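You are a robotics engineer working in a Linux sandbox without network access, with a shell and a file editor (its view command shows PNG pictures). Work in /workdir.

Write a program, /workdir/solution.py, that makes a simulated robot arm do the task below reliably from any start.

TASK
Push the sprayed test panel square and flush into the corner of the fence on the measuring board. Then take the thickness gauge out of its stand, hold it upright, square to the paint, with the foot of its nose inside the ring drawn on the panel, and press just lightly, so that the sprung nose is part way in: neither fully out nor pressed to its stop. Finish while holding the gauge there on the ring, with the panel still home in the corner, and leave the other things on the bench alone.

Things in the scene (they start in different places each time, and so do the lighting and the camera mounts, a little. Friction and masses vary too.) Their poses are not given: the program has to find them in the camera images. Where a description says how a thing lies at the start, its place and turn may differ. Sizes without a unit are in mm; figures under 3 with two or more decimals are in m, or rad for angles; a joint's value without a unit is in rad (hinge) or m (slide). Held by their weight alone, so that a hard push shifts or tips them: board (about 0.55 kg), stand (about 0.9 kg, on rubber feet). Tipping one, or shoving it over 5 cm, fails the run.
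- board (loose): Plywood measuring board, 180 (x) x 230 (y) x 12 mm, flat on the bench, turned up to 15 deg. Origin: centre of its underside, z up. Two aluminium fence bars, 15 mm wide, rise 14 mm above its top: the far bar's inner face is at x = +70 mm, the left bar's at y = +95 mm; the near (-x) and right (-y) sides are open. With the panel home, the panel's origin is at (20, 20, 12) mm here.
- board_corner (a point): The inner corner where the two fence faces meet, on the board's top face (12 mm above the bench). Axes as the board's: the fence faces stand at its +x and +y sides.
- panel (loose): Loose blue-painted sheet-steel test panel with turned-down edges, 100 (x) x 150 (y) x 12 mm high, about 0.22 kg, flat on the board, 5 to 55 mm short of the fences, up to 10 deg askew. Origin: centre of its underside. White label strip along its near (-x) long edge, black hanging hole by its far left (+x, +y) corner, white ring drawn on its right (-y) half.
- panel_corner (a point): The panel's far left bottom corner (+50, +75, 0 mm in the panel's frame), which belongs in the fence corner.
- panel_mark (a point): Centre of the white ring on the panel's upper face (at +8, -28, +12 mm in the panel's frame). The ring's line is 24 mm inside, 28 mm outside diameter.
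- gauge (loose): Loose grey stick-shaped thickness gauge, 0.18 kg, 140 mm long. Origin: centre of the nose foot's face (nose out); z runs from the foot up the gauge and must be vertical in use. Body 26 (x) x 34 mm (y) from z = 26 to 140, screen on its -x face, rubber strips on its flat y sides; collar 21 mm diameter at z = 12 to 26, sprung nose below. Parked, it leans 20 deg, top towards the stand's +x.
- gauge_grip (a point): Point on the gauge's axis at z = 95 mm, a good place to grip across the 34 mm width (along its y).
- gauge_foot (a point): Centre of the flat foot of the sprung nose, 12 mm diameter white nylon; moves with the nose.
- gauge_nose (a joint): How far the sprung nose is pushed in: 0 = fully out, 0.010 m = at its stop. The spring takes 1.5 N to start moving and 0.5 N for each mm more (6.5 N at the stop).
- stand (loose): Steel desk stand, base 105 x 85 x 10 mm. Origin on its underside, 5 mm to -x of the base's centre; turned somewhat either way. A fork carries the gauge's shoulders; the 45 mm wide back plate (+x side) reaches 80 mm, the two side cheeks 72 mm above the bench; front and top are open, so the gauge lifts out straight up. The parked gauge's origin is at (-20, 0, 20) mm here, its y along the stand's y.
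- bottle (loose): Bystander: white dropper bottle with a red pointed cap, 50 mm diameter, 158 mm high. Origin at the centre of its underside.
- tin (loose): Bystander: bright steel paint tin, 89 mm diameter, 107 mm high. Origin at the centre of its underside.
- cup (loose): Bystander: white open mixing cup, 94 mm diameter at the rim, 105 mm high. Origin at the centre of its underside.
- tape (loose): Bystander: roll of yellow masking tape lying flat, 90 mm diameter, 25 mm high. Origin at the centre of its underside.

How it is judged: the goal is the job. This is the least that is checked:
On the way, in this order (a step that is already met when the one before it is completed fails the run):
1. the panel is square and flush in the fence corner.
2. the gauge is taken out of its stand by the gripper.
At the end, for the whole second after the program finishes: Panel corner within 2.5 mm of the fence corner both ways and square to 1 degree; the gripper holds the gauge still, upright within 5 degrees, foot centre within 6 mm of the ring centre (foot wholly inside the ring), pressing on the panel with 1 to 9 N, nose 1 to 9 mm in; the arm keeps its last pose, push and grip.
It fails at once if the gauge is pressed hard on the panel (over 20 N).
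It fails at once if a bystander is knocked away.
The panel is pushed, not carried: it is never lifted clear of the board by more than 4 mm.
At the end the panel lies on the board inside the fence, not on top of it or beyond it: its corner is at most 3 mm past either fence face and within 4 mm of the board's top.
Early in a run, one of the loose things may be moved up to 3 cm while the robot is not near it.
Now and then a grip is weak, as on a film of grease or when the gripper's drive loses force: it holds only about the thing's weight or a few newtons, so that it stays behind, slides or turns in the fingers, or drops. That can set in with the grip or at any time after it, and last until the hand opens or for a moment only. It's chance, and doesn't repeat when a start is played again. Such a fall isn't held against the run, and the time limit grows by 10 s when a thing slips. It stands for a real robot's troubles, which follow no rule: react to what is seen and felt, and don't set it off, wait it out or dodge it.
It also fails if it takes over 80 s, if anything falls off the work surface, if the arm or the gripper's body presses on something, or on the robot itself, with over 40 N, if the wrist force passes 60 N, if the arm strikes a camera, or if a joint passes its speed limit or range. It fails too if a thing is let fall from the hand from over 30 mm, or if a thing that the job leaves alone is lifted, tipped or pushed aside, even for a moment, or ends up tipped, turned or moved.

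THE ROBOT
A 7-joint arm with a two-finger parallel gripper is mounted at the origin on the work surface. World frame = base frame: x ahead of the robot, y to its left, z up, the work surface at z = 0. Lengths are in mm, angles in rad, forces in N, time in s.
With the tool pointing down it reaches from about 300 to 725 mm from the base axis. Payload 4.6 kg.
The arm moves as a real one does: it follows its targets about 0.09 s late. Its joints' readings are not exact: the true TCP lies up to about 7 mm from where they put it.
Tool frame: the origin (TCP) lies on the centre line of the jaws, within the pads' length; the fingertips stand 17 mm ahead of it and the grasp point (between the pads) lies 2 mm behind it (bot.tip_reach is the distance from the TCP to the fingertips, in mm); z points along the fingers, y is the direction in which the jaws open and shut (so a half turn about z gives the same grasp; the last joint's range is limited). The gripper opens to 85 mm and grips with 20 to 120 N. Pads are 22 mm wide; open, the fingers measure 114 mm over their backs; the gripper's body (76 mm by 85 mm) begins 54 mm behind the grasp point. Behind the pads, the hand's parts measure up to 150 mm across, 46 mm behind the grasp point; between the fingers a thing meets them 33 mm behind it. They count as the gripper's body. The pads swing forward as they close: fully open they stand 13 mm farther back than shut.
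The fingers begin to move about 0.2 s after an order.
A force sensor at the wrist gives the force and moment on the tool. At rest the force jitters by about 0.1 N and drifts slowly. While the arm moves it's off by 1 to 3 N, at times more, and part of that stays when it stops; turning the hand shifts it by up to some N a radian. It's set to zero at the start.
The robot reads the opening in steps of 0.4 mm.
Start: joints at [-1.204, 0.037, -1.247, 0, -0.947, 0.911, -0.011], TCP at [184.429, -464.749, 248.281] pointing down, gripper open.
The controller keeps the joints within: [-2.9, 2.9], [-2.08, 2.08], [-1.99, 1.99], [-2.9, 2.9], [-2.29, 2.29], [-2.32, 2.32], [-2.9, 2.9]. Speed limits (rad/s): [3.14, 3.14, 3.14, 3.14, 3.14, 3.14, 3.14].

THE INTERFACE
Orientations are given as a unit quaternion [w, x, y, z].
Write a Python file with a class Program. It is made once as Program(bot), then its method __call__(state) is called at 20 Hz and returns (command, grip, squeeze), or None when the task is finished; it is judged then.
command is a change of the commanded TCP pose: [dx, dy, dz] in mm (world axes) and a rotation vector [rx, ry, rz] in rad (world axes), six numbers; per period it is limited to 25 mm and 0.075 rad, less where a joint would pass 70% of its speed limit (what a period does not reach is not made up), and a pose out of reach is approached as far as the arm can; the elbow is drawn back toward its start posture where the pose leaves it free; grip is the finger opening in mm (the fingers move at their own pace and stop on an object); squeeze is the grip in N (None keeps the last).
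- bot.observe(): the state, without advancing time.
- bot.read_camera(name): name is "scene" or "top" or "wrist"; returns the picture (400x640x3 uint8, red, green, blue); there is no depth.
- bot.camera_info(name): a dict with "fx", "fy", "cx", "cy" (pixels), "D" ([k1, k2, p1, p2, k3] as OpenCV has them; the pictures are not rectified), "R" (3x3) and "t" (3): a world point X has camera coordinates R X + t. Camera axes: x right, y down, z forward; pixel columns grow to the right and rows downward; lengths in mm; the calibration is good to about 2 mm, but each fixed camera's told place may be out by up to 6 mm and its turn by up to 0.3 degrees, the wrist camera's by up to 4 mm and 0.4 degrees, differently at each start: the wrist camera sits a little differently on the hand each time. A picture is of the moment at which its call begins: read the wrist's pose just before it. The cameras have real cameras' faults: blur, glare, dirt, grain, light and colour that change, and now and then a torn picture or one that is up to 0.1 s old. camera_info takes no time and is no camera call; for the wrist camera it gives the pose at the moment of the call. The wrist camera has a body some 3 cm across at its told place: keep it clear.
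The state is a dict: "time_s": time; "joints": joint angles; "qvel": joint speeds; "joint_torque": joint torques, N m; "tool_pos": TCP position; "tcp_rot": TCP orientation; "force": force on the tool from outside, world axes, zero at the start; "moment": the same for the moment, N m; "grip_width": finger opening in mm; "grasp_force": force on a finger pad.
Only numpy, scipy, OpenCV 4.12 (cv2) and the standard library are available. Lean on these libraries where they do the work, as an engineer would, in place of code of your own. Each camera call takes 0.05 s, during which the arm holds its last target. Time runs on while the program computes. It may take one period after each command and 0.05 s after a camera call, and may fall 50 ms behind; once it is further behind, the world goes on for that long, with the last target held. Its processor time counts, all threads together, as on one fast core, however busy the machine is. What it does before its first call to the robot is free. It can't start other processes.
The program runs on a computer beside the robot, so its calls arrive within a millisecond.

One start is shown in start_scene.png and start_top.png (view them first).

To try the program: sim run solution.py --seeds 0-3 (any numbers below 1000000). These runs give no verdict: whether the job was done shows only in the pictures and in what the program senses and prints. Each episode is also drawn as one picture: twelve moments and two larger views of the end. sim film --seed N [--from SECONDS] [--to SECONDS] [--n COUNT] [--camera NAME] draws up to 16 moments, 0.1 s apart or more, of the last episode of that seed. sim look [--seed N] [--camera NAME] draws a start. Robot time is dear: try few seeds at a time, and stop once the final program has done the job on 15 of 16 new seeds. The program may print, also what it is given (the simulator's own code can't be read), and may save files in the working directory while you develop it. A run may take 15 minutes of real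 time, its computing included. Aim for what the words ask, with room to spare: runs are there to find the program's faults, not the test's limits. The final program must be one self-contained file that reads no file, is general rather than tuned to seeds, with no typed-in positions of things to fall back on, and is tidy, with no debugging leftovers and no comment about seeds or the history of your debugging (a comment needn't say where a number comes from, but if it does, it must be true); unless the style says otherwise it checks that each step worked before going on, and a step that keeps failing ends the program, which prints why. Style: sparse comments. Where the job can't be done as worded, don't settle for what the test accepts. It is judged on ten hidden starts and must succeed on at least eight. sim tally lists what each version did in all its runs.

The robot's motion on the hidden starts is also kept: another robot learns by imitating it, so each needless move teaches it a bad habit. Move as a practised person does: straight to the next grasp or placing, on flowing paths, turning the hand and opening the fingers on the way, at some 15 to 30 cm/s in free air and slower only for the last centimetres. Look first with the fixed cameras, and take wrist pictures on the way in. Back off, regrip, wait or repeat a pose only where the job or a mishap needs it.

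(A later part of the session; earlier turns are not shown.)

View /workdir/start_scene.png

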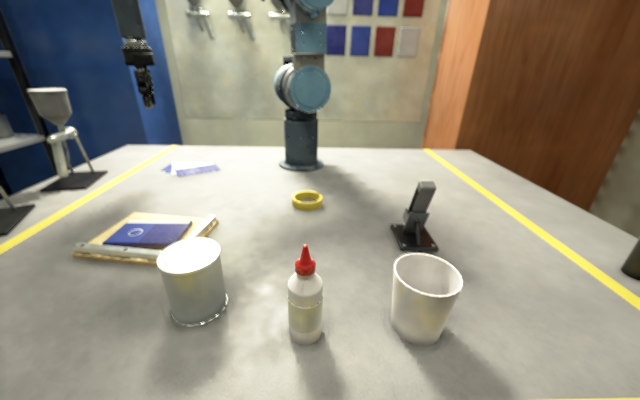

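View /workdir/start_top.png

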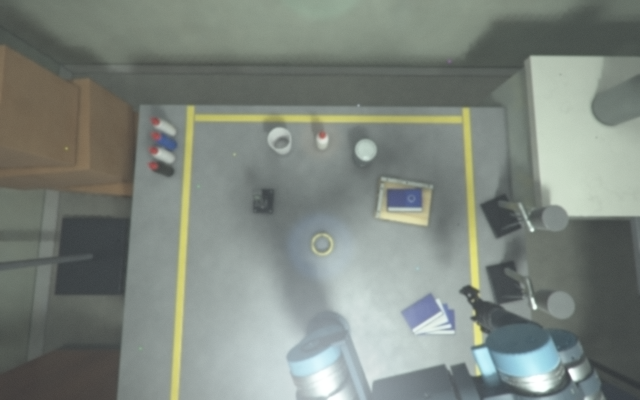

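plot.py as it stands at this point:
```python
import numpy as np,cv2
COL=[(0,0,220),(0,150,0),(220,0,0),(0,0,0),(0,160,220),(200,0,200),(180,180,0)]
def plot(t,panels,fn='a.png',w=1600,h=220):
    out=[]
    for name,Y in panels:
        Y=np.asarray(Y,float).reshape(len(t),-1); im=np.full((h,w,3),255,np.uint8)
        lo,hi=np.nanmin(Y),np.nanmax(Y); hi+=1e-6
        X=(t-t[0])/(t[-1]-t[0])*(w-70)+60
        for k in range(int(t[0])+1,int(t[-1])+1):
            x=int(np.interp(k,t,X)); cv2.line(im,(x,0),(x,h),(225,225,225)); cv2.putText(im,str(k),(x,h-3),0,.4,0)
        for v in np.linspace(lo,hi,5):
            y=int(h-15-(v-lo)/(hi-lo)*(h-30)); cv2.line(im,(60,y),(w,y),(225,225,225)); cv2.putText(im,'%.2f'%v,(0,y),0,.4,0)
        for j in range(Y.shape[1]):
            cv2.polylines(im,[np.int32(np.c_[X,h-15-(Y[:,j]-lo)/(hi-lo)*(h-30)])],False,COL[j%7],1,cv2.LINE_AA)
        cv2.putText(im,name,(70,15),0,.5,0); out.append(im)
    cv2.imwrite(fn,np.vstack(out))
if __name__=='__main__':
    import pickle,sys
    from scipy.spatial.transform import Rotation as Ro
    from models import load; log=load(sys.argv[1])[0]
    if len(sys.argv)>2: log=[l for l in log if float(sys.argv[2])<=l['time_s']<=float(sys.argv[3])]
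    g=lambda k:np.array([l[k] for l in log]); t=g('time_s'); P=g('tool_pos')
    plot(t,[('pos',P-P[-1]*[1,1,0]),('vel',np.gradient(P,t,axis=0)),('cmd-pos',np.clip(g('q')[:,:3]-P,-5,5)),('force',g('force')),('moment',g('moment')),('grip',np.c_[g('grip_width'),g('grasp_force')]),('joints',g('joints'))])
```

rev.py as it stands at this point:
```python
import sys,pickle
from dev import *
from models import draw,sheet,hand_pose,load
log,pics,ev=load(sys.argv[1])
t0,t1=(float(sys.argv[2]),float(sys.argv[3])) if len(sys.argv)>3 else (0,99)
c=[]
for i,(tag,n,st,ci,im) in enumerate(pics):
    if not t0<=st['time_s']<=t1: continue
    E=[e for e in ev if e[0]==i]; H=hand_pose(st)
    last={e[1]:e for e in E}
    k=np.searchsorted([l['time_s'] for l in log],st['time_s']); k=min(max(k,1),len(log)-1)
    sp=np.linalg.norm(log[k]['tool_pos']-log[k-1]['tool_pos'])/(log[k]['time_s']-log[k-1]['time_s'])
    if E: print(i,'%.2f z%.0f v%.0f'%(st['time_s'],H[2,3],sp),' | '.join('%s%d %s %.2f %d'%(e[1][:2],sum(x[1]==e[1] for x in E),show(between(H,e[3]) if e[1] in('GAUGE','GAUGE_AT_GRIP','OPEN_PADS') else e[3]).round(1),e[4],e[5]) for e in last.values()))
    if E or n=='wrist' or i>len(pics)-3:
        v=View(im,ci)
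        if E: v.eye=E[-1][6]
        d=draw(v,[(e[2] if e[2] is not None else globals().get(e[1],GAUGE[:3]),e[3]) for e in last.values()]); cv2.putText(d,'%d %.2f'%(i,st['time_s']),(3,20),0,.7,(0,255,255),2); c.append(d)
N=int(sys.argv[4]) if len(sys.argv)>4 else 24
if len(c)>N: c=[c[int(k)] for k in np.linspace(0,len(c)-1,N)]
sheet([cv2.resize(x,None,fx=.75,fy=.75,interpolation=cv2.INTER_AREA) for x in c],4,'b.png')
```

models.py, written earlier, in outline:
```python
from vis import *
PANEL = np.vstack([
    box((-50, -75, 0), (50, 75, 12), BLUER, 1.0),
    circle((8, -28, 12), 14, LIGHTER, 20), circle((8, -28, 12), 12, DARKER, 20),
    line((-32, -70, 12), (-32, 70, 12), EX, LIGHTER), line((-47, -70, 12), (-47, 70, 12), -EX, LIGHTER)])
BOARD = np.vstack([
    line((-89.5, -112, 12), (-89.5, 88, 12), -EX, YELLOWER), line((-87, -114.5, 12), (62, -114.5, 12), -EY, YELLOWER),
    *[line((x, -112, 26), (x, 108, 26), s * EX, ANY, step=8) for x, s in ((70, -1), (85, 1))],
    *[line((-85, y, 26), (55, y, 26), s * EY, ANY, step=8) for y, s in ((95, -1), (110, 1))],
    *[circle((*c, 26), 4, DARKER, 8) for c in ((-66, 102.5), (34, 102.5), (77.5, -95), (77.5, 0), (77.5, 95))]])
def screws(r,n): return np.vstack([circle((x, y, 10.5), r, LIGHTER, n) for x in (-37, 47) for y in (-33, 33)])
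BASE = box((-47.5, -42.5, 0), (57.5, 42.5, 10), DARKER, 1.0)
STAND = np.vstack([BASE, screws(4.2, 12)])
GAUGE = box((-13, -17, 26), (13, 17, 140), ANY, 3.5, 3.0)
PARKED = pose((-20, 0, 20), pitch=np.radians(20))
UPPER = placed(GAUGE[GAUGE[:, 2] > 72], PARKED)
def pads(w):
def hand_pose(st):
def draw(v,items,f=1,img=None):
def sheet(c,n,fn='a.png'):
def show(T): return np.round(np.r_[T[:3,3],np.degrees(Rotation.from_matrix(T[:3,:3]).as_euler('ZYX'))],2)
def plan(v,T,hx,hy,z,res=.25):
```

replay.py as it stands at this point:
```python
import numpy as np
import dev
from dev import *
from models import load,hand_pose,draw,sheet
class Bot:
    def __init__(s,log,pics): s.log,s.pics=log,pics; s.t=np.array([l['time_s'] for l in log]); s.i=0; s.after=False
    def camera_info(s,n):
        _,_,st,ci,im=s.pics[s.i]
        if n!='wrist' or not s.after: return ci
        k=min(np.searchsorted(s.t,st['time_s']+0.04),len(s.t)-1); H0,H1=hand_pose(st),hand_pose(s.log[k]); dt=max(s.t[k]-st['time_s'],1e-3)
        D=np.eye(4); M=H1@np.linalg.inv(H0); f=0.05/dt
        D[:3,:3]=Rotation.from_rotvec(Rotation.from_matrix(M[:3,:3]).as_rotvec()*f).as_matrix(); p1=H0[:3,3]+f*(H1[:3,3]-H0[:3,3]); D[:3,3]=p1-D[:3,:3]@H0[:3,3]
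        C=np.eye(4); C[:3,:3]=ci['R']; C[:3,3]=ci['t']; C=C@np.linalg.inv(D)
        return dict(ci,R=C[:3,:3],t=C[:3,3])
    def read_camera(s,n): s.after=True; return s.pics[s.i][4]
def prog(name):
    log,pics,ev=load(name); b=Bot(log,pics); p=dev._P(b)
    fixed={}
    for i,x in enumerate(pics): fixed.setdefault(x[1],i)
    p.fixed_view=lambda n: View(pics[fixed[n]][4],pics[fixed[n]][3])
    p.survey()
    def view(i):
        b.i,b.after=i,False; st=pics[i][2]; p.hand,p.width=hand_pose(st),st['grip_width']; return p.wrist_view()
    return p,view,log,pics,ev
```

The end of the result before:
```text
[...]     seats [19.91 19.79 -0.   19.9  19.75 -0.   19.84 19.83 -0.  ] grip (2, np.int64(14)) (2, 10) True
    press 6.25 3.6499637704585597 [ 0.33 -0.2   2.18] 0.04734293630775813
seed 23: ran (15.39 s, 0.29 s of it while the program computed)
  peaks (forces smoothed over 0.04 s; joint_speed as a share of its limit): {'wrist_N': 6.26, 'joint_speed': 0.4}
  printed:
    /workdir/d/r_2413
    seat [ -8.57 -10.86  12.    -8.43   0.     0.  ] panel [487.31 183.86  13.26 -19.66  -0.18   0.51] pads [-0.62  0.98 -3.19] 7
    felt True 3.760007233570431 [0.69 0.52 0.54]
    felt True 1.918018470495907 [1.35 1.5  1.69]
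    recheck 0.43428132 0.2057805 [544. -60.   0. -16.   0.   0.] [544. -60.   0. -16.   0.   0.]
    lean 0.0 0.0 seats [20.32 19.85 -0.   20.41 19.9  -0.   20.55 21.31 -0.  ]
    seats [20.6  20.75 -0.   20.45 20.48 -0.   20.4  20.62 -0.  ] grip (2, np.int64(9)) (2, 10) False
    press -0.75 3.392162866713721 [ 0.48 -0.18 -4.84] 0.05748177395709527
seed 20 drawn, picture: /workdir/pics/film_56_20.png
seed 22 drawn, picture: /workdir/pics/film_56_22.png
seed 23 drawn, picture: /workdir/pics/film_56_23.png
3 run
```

```bash
cd /workdir && python plot.py 1656 && cp a.png a1.png; python rev.py 5529 14 27 20 | cut -c1-140; cat > t12.py <<'EOF'
import sys
from models import *
np.set_printoptions(suppress=True,linewidth=200,precision=1)
for name in sys.argv[1:]:
    log,pics,ev=load(name); g=lambda k:np.array([l[k] for l in log]); P=g('tool_pos'); M=g('moment'); t=g('time_s')
    B=[e for e in ev if e[1]=='BOARD'][0][3]; R=B[:2,:2]
    idx=np.where(P[:,2]<33)[0]; idx=idx[idx>idx[-1]-75]
    L=np.c_[M[:,1],-M[:,0]]/.18; L=(L-L[idx[0]])@R; p=(P[:,:2]-B[:2,3])@R
    for a in np.array_split(idx,2):
        for n,v in (('t',t),('x',p[:,0]),('y',p[:,1]),('z',P[:,2]),('lx',L[:,0]),('ly',L[:,1])): print('%3s'%n,' '.join('%5.1f'%x for x in v[a]))
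        print()
EOF
python t12.py 1656 2413
```

View /workdir/a1.png

View /workdir/b.png

```text
25 15.99 z94 v194 ot2 [ 641.1 -263.4   13.2    4.6   -0.7   -0.2] 0.96 128 | BO1 [ 623.1 -284.9    1.1    4.8   -0.7   -0.2] 0.97 92
26 16.14 z125 v202 ot2 [ 641.4 -263.5   13.     4.6   -0.6   -0.1] 0.97 139 | BO1 [ 623.4 -285.     0.9    4.7   -0.6   -0.1] 0.96 100
27 16.29 z161 v203 ot2 [ 642.  -263.6   13.     4.7   -0.4   -0.4] 0.95 147 | BO1 [ 623.7 -285.1    1.     4.7   -0.4   -0.4] 0.86 136
28 16.44 z185 v111 ot2 [ 642.  -264.1   15.2    4.7   -0.    -0.4] 0.91 32 | BO1 [ 623.8 -286.     3.3    4.7   -0.    -0.4] 0.98 100
29 16.59 z202 v203 ot2 [ 642.5 -263.8   12.4    4.6   -0.2   -0.1] 0.92 141 | BO1 [ 624.1 -285.1    0.4    4.7   -0.2   -0.1] 0.93 150
30 16.74 z214 v225 ot2 [ 643.  -263.7   12.8    4.7   -0.2   -0.2] 0.90 139 | BO1 [ 624.6 -285.1    0.8    4.7   -0.2   -0.2] 0.96 136
33 17.94 z236 v228 ot1 [634.8 229.    2.3  40.6  -0.   -0. ] 0.52 28
34 18.09 z236 v226 ot1 [634.1 233.5   2.3  45.5  -0.2  -0.2] 0.73 46
35 18.24 z236 v238 ot1 [634.2 233.9   2.3  45.5  -0.4  -0.3] 0.84 62
36 18.39 z236 v230 ot1 [634.4 233.9   2.3  45.1  -0.7  -0.3] 0.76 80
37 18.54 z233 v216 ot1 [634.8 234.6   2.3  45.   -0.7  -0.1] 0.77 109
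38 18.69 z228 v174 ot1 [634.5 234.9   2.3  45.    0.    0. ] 0.93 57
39 18.84 z217 v82 ot1 [634.2 235.    2.3  45.    0.    0. ] 0.97 61
40 18.99 z199 v139 ot1 [633.9 234.7   2.2  45.    0.4  -0.4] 0.88 105
42 19.29 z155 v91 ot1 [633.2 234.3   2.1  45.    0.1   0. ] 0.88 63
44 19.59 z132 v49 ot1 [632.8 234.4   2.2  44.6   0.3  -0.3] 0.49 64
64 22.89 z223 v198 ot2 [ 643.1 -263.9   12.6    4.7   -0.    -0. ] 1.00 36 | BO1 [ 624.7 -285.4    0.6    4.7   -0.    -0. ] 0.97 109
65 23.04 z216 v128 ot2 [ 642.8 -264.2   13.1    4.6   -0.1   -0.2] 0.97 57 | BO1 [ 624.4 -285.6    1.1    4.7   -0.1   -0.2] 0.96 122
66 23.19 z207 v71 ot2 [ 643.1 -264.9    9.8    4.6   -0.2   -0.2] 0.97 68 | BO1 [ 624.9 -286.1   -2.2    4.8   -0.2   -0.2] 0.94 122
67 23.34 z193 v70 ot2 [ 642.4 -264.3   13.4    4.6   -0.2   -0.2] 0.95 61 | BO1 [ 624.1 -285.7    1.4    4.7   -0.2   -0.2] 0.95 121
68 23.49 z185 v36 ot2 [ 642.3 -264.2   13.5    4.5   -0.3   -0.2] 0.98 59 | BO1 [ 624.  -285.6    1.4    4.7   -0.3   -0.2] 0.95 121
69 23.64 z180 v30 ot2 [ 642.2 -264.2   13.3    4.5   -0.2   -0.2] 0.97 58 | BO1 [ 624.  -285.6    1.3    4.7   -0.2   -0.2] 0.95 121
70 23.79 z175 v31 ot2 [ 642.1 -264.2   13.4    4.5   -0.2   -0.2] 0.90 54 | BO1 [ 623.9 -285.6    1.4    4.7   -0.2   -0.2] 0.96 119
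71 23.94 z169 v32 ot2 [ 642.  -264.2   13.3    4.5   -0.2   -0.2] 0.86 50 | BO1 [ 623.8 -285.5    1.3    4.7   -0.2   -0.2] 0.94 117
72 24.09 z164 v31 ot2 [ 641.9 -264.    13.2    4.5   -0.2   -0.2] 0.85 47 | BO1 [ 623.8 -285.5    1.2    4.7   -0.2   -0.2] 0.94 116
73 24.24 z159 v32 ot2 [ 641.8 -264.    13.1    4.5   -0.2   -0.2] 0.81 44 | BO1 [ 623.7 -285.4    1.2    4.7   -0.2   -0.2] 0.93 114
74 24.39 z154 v31 ot2 [ 641.7 -263.8   13.     4.5   -0.1   -0.1] 0.86 44 | BO1 [ 623.6 -285.4    1.     4.7   -0.1   -0.1] 0.95 108
75 24.84 z143 v13 ot2 [ 641.6 -263.8   13.     4.5   -0.1   -0.1] 0.80 39 | BO1 [ 623.6 -285.4    1.1    4.7   -0.1   -0.1] 0.95 103
76 24.99 z142 v1 ot2 [ 641.6 -263.8   13.     4.6   -0.1   -0.1] 0.81 39 | BO1 [ 623.6 -285.4    1.     4.7   -0.1   -0.1] 0.94 102
  t   3.5   3.6   3.6   3.7   3.7   3.8   3.8   3.9   3.9   4.0   4.0   4.1   4.1   4.2   4.2   4.3   4.3   4.4   4.4   4.5   4.5   4.6   4.6   4.7   4.7
  x -76.7 -76.7 -76.2 -75.9 -75.7 -74.0 -71.0 -66.7 -61.7 -56.9 -52.9 -49.7 -47.2 -45.1 -43.3 -41.8 -40.5 -39.4 -38.5 -37.6 -37.6 -38.1 -39.6 -42.0 -44.2
  y -14.7 -14.7 -14.9 -15.0 -14.8 -15.1 -15.6 -16.2 -17.0 -17.7 -18.3 -18.6 -18.9 -19.0 -19.2 -19.2 -19.3 -19.3 -19.3 -19.4 -19.6 -20.5 -21.9 -23.9 -27.3
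  z  30.3  27.5  25.6  24.7  24.0  23.7  23.7  23.8  23.8  23.8  23.8  23.7  23.7  23.8  23.8  23.8  23.8  23.8  23.8  23.8  23.8  24.2  24.8  25.5  26.4
 lx   0.0  -0.0  -0.1  -0.2   0.2   0.2   0.2   1.5   1.4   1.6   1.8   2.1   2.1   2.1   2.0   1.9   2.0   2.0   2.9   2.2   0.9  -0.3  -0.2  -0.0  -0.0
 ly   0.0   0.0   0.1   0.2  -0.0   0.0   0.0   0.2   0.0  -0.0  -0.0   0.1   0.1   0.1   0.0   0.1   0.1   0.2   0.2  -0.7  -1.3  -0.1  -0.1  -0.2   0.1

  t   4.8   4.8   4.9   4.9   5.0   5.0   5.1   5.1   5.2   5.2   5.3   5.3   5.4   5.4   5.5   5.5   5.6   5.6   5.7   5.7   5.8   5.8   5.9   6.0   6.0
  x -46.1 -46.8 -45.7 -42.7 -37.7 -30.7 -22.8 -14.5  -6.4   0.9   6.3   9.1  10.1  10.5  10.4  10.3  10.4  10.6  10.6  10.6  10.6  10.6  10.6  10.6  10.4
  y -31.7 -37.1 -42.5 -47.1 -50.7 -53.2 -54.8 -55.4 -55.2 -54.1 -52.0 -48.9 -44.8 -39.6 -33.3 -27.0 -22.2 -18.9 -16.8 -15.2 -14.0 -12.9 -11.4 -11.3 -11.3
  z  27.3  28.2  29.1  29.7  30.2  30.5  30.6  30.5  30.5  30.4  30.3  30.2  30.4  30.5  30.7  30.8  30.9  30.9  30.9  30.8  30.8  30.7  30.8  30.9  32.0
 lx   0.1   0.2   0.3   0.3   0.3   0.2   0.1   0.0  -0.1  -0.3  -0.4  -0.1  -0.1   1.0   0.1   0.1   0.1   0.4   0.4   0.2   0.1   0.1  -0.1  -0.2  -0.5
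 ly   0.2   0.5   0.7   0.8   0.9   0.9   0.9   0.8   0.9   0.9   0.9   0.7   1.0   8.5   1.6   1.3   1.2   1.5   1.9   2.1   2.3   4.7   3.0   3.0   2.5

  t   4.5   4.5   4.6   4.6   4.7   4.7   4.8   4.8   4.9   4.9   5.0   5.0   5.1   5.1   5.2   5.2   5.3   5.3   5.4   5.4   5.5   5.5   5.6   5.6   5.7   5.7   5.8
  x -77.7 -77.8 -77.8 -77.8 -77.6 -76.6 -74.3 -71.1 -67.5 -63.8 -60.2 -57.1 -54.4 -52.0 -49.9 -48.0 -46.3 -44.8 -43.4 -42.2 -41.1 -40.2 -39.4 -39.1 -39.3 -40.6 -43.1
  y -14.1 -14.2 -14.4 -14.5 -14.8 -15.3 -15.9 -16.8 -18.0 -19.1 -20.2 -21.2 -22.1 -22.8 -23.4 -23.7 -24.0 -24.2 -24.3 -24.4 -24.4 -24.5 -24.6 -24.9 -25.3 -26.5 -29.0
  z  30.2  27.1  24.7  23.5  23.0  22.6  22.6  22.6  22.6  22.6  22.6  22.6  22.6  22.6  22.6  22.7  22.8  22.8  22.9  22.9  22.9  22.9  22.9  23.1  23.6  24.2  24.8
 lx   0.0   0.0  -0.0   0.1   0.1   0.2   0.2   0.7   0.8   1.0   1.0   0.9   1.0   1.0   0.8   0.6   0.6   0.6   0.7   0.6   0.6   2.0   1.4   1.0  -0.2  -0.2  -0.0
 ly   0.0   0.1   0.0   0.0  -0.0   0.1  -0.0   0.1   0.4   0.1   0.3   0.2   0.3   0.1   0.3   0.1   0.1   0.1   0.2   0.1   0.1   0.2   0.1   0.1  -0.0  -0.1  -0.1

  t   5.8   5.9   5.9   6.0   6.0   6.1   6.1   6.2   6.2   6.3   6.3   6.4   6.4   6.5   6.5   6.6   6.6   6.7   6.7   6.8   6.8   6.9   6.9   7.0   7.1   7.1
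  x -45.6 -47.5 -48.4 -47.9 -45.1 -40.4 -33.4 -25.0 -16.2  -7.8  -0.4   5.0   7.9   8.5   8.3   8.3   8.4   8.4   8.3   8.3   8.3   8.3   8.3   8.6   8.6   8.7
  y -32.8 -37.5 -42.7 -47.5 -51.6 -54.9 -57.2 -58.5 -59.2 -59.2 -58.2 -56.4 -53.8 -49.7 -44.2 -37.5 -31.0 -25.8 -22.0 -19.4 -17.5 -16.0 -14.7 -13.2 -13.2 -13.5
  z  25.7  26.7  27.7  28.6  29.3  29.6  29.8  29.9  30.0  30.0  30.0  29.9  29.9  29.8  29.8  29.8  29.8  29.8  29.8  29.8  29.7  29.7  29.7  29.8  30.1  31.7
 lx   0.1   0.1   0.2   0.2   0.1   0.2   0.0  -0.1  -0.2  -0.3  -0.5  -0.6  -0.5  -0.3   0.1   0.0   0.7   0.6   0.4   0.3   0.6   0.9   1.2   0.2   0.0  -0.2
 ly   0.1   0.3   0.6   0.7   0.6   0.8   0.9   0.8   0.7   0.8   0.8   0.8   0.8   0.9   2.0   1.7   1.4   1.4   1.6   1.8   2.0   2.2   2.4   2.0   1.8   0.6
```

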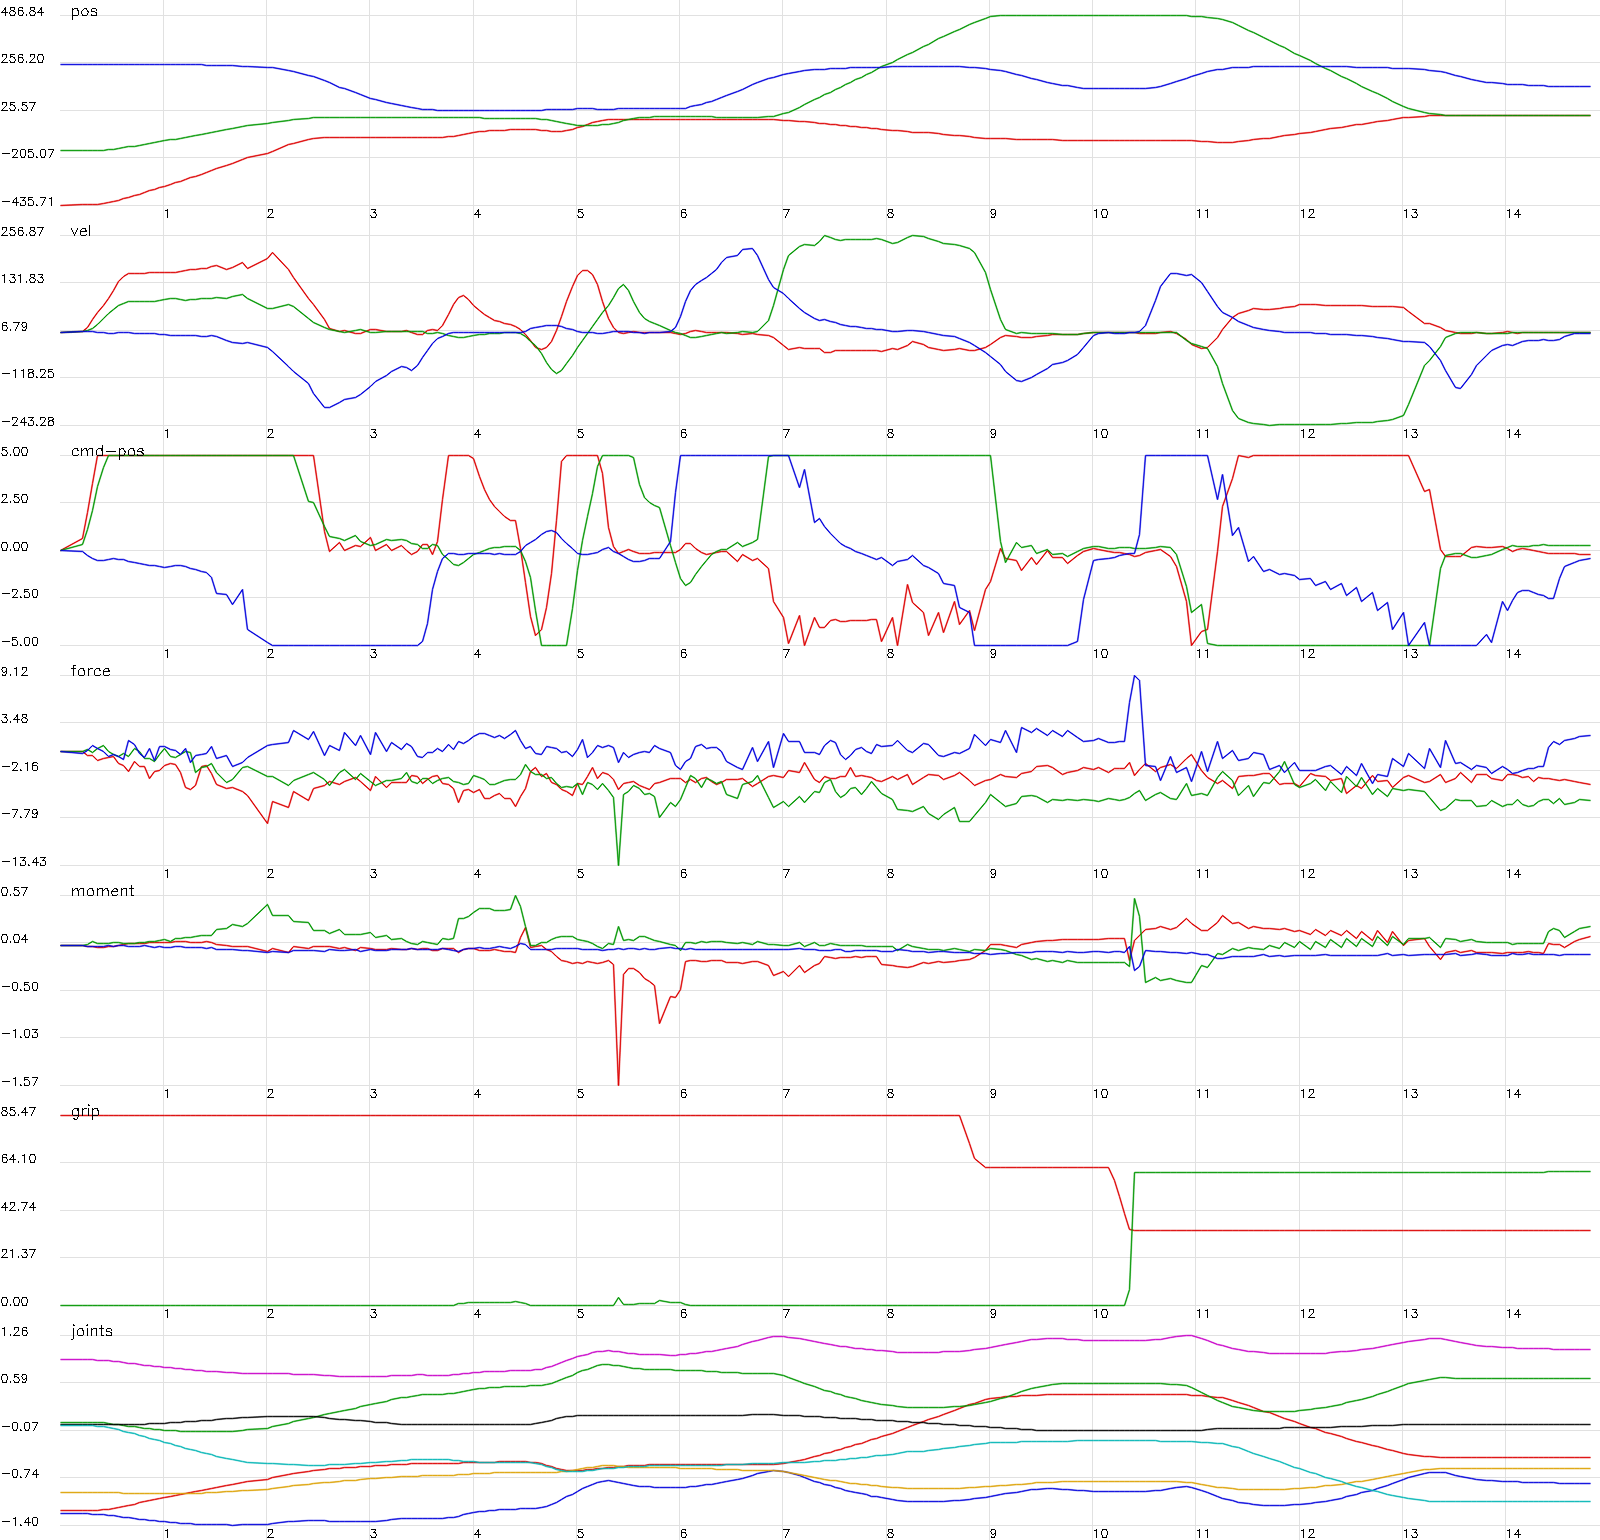

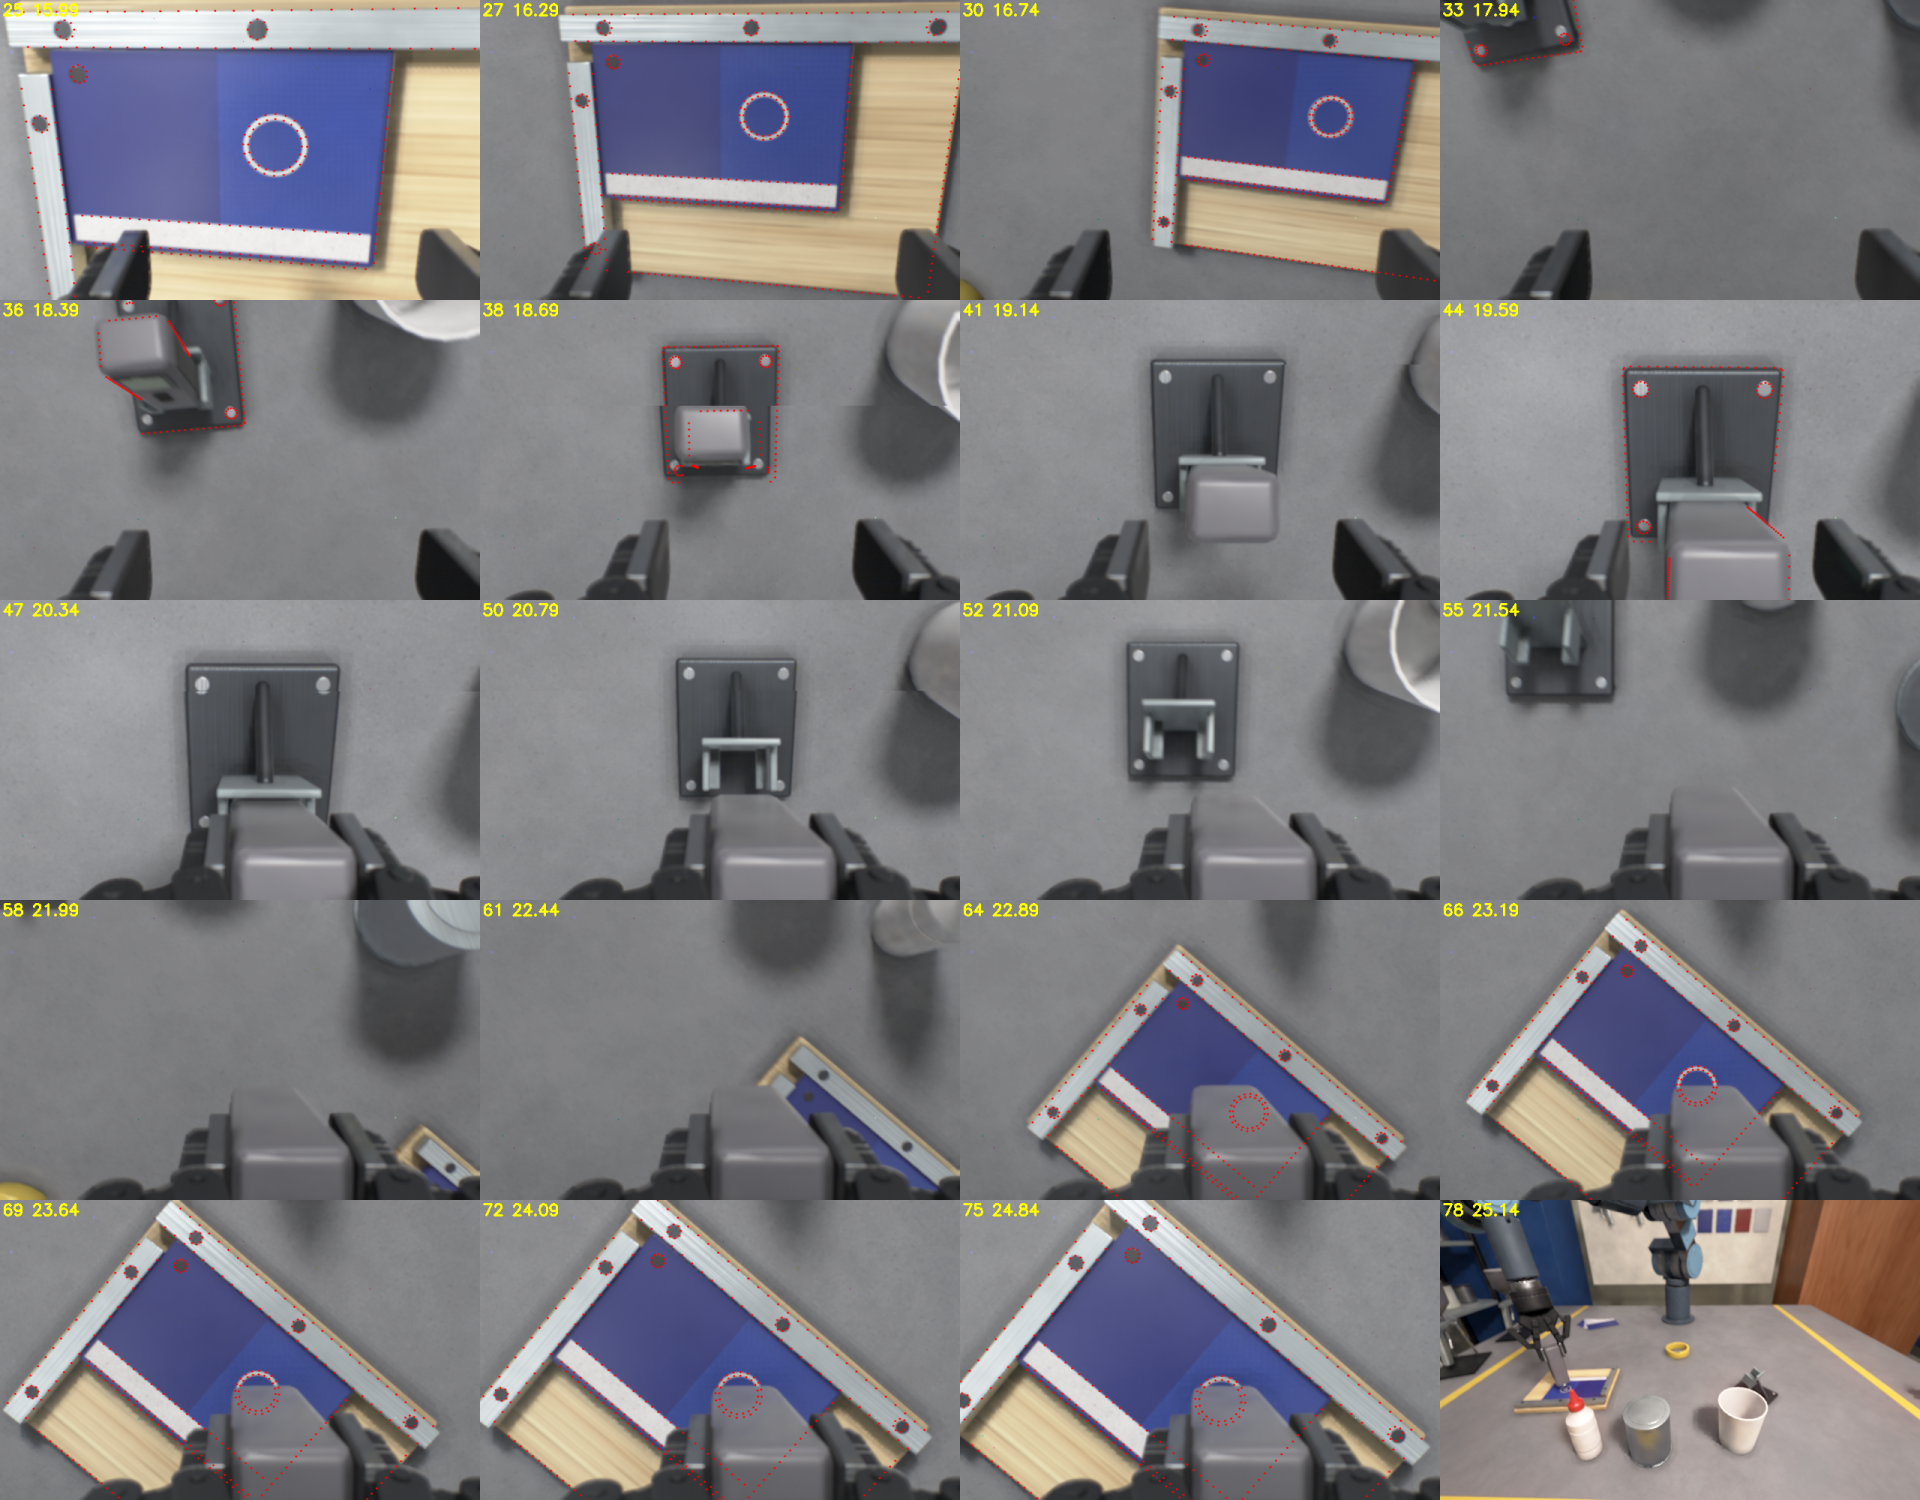

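```bash
cd /workdir && cat > t13.py <<'EOF'
import sys,glob,time
from replay import *
for f in sys.argv[1:]:
    p,view,log,pics,ev=prog(f)
    B=[e[3] for e in ev if e[1]=='BOARD' and e[4]>.8]
    p.bench=[e[3][2,3] for e in ev if e[1]=='other' and (e[2][:,2]>100).any()][0]
    print(f,'bench %.1f'%p.bench,'board first/last',show(B[0])[:4],show(B[-1])[:4]); 
    for sig in (0.4,1.5,4):
        dev.STANDING=(20,20,sig,.006,.006,.2); p.stand.doubt(); out=[]
        for i,x in enumerate(pics):
            if x[1]!='wrist' or x[2]['time_s']<5: continue
            if x[2]['grip_width']<40: break
            v=view(i); dev._ev.clear(); p.see_stand(v)
            if dev._ev and dev._ev[-1][1]=='other' and dev._ev[-1][4]>.62: out.append('%.1f(%.2f)'%(dev._ev[-1][3][2,3],dev._ev[-1][4]))
        print('  ',sig,apply(p.stand.T,p.stand.centre).round(1),' '.join(out[-9:]))
EOF
python t13.py 5529 1656 2413 3242 4922 3983 3487
python - <<'EOF'
from models import *
log,pics,ev=load('5529'); im=pics[-1][4][190:300,100:260,::-1]; a=cv2.resize(im,None,fx=6,fy=6,interpolation=cv2.INTER_CUBIC)
cv2.imwrite('a.png',a)
EOF
```

View /workdir/a.png

```text
5529 bench 2.3 board first/last [ 622.5  -290.72    2.02    4.36] [ 623.55 -285.37    1.01    4.71]
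   0.4 [647.7 248.7 133. ] 2.3(0.71) 2.3(0.84) 2.3(0.78) 2.3(0.76) 2.3(0.93) 2.3(0.97) 2.1(0.71) 2.1(0.89) 2.0(0.74)
   1.5 [646.2 249.1 131.4] 2.4(0.84) 2.4(0.78) 2.5(0.77) 2.1(0.95) 2.0(0.97) 1.1(0.88) 1.2(0.90) -1.0(0.72) 0.6(0.78)
   4 [646.1 249.  131. ] 2.2(0.84) 3.1(0.78) 2.6(0.77) 1.9(0.95) 1.8(0.97) 0.7(0.77) 0.8(0.89) -1.8(0.75) 0.2(0.81)
1656 bench 2.0 board first/last [ 589.48 -286.85    3.03    0.7 ] [ 592.1  -284.2     2.11    0.83]
   0.4 [500.1 192.8 132.5] 2.0(0.86) 2.0(0.75) 1.9(0.86) 1.9(0.79) 1.8(0.71) 1.8(0.68) 1.4(0.79) 1.8(0.77) 1.8(0.65)
   1.5 [499.2 191.7 130.8] 1.8(0.75) 1.5(0.88) 1.2(0.83) 0.9(0.72) 0.4(0.76) 0.2(0.77) 0.1(0.89) -0.0(0.71) 0.1(0.68)
   4 [499.  191.4 130.6] 1.8(0.75) 1.3(0.88) 0.9(0.83) 0.2(0.77) 0.1(0.76) -0.0(0.78) -0.2(0.91) -0.3(0.72) -0.2(0.69)
2413 bench 1.2 board first/last [499.48 193.82  -0.44 -11.11] [502.04 195.19   2.47 -10.97]
   0.4 [587.6 -63.  131.8] 1.2(0.77) 1.4(0.77) 1.2(0.74) 1.2(0.79) 1.0(0.78) 0.9(0.83) 1.0(0.90) 1.0(0.80) 1.0(0.86)
   1.5 [587.  -63.1 130.8] 2.1(0.71) 2.6(0.76) 1.1(0.73) 0.2(0.71) -0.0(0.65) 0.0(0.81) -0.1(0.89) -0.2(0.87) -0.2(0.87)
   4 [586.9 -63.1 130.6] 2.7(0.76) 1.0(0.73) 0.9(0.77) -0.6(0.80) -0.2(0.81) 0.0(0.88) -0.3(0.85) -0.4(0.87) -0.4(0.87)
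3242 bench 1.7 board first/last [552.34 159.74   2.7  -13.56] [556.15 163.34   2.85 -13.22]
   0.4 [ 555.  -144.8  132.2] 1.7(0.77) 1.7(0.83) 1.7(0.89) 1.6(0.85) 1.5(0.74) 1.5(0.89) 1.5(0.74) 1.5(0.70) 1.5(0.63)
   1.5 [ 553.3 -144.2  130.9] 1.9(0.77) 2.4(0.82) 1.8(0.88) 1.3(0.87) 0.9(0.74) 0.5(0.92) 0.0(0.82) -0.3(0.71) -0.2(0.76)
   4 [ 554.1 -144.6  130.2] 2.4(0.75) 2.8(0.79) 1.9(0.89) 1.1(0.86) 0.7(0.74) -9.2(0.76) -0.2(0.79) -0.5(0.76) -0.8(0.74)
4922 bench 1.2 board first/last [508.95 277.74  -0.44  -3.92] [509.89 281.77   2.27  -4.12]
   0.4 [ 548.8 -283.2  131.8] 1.2(0.81) 1.3(0.76) 1.3(0.73) 1.2(0.76) 1.2(0.80) 1.1(0.74) 1.0(0.75) 1.0(0.77) 0.9(0.77)
   1.5 [ 548.3 -283.2  130.9] 0.8(0.82) 2.1(0.73) 1.7(0.74) 1.3(0.76) 1.4(0.79) 0.8(0.74) 0.3(0.73) 0.4(0.77) 0.0(0.78)
   4 [ 548.1 -283.2  130.8] 0.6(0.82) 2.7(0.72) 2.0(0.76) 1.4(0.76) 1.4(0.79) 0.8(0.74) 0.1(0.74) 0.3(0.77) -0.1(0.78)
3983 bench 1.5 board first/last [ 514.15 -313.56    1.03  -12.2 ] [ 516.94 -309.73    2.45  -12.71]
   0.4 [574.7 264.  132.2] 1.6(0.82) 1.4(0.75) 1.4(0.87) 1.4(0.80) 1.4(0.73) 1.4(0.73) 1.3(0.79) 1.3(0.81) 1.3(0.75)
   1.5 [574.2 263.8 130.7] 1.8(0.83) 0.8(0.77) 1.0(0.88) 0.4(0.85) 0.5(0.79) 0.4(0.79) -0.2(0.88) -0.2(0.85) -0.2(0.88)
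   4 [574.1 263.7 130.3] 2.0(0.83) 0.2(0.78) 0.7(0.87) -0.4(0.83) 0.1(0.79) 0.2(0.79) -0.5(0.88) -0.5(0.84) -0.5(0.88)
3487 bench 1.6 board first/last [629.74  82.33   0.27 -11.65] [631.79  85.63   3.26 -10.86]
   0.4 [ 633.1 -218.9  132.3] 1.6(0.71) 1.6(0.78) 1.6(0.75) 1.6(0.74) 1.4(0.64) 1.3(0.70)
   1.5 [ 632.8 -218.9  131.7] 1.7(0.70) 1.9(0.77) 2.2(0.78) 1.2(0.73) 0.8(0.62) 0.4(0.68)
   4 [ 632.7 -218.9  131.4] 1.9(0.71) 2.1(0.78) 3.1(0.75) 0.4(0.75) 0.5(0.64) 0.2(0.68)
```

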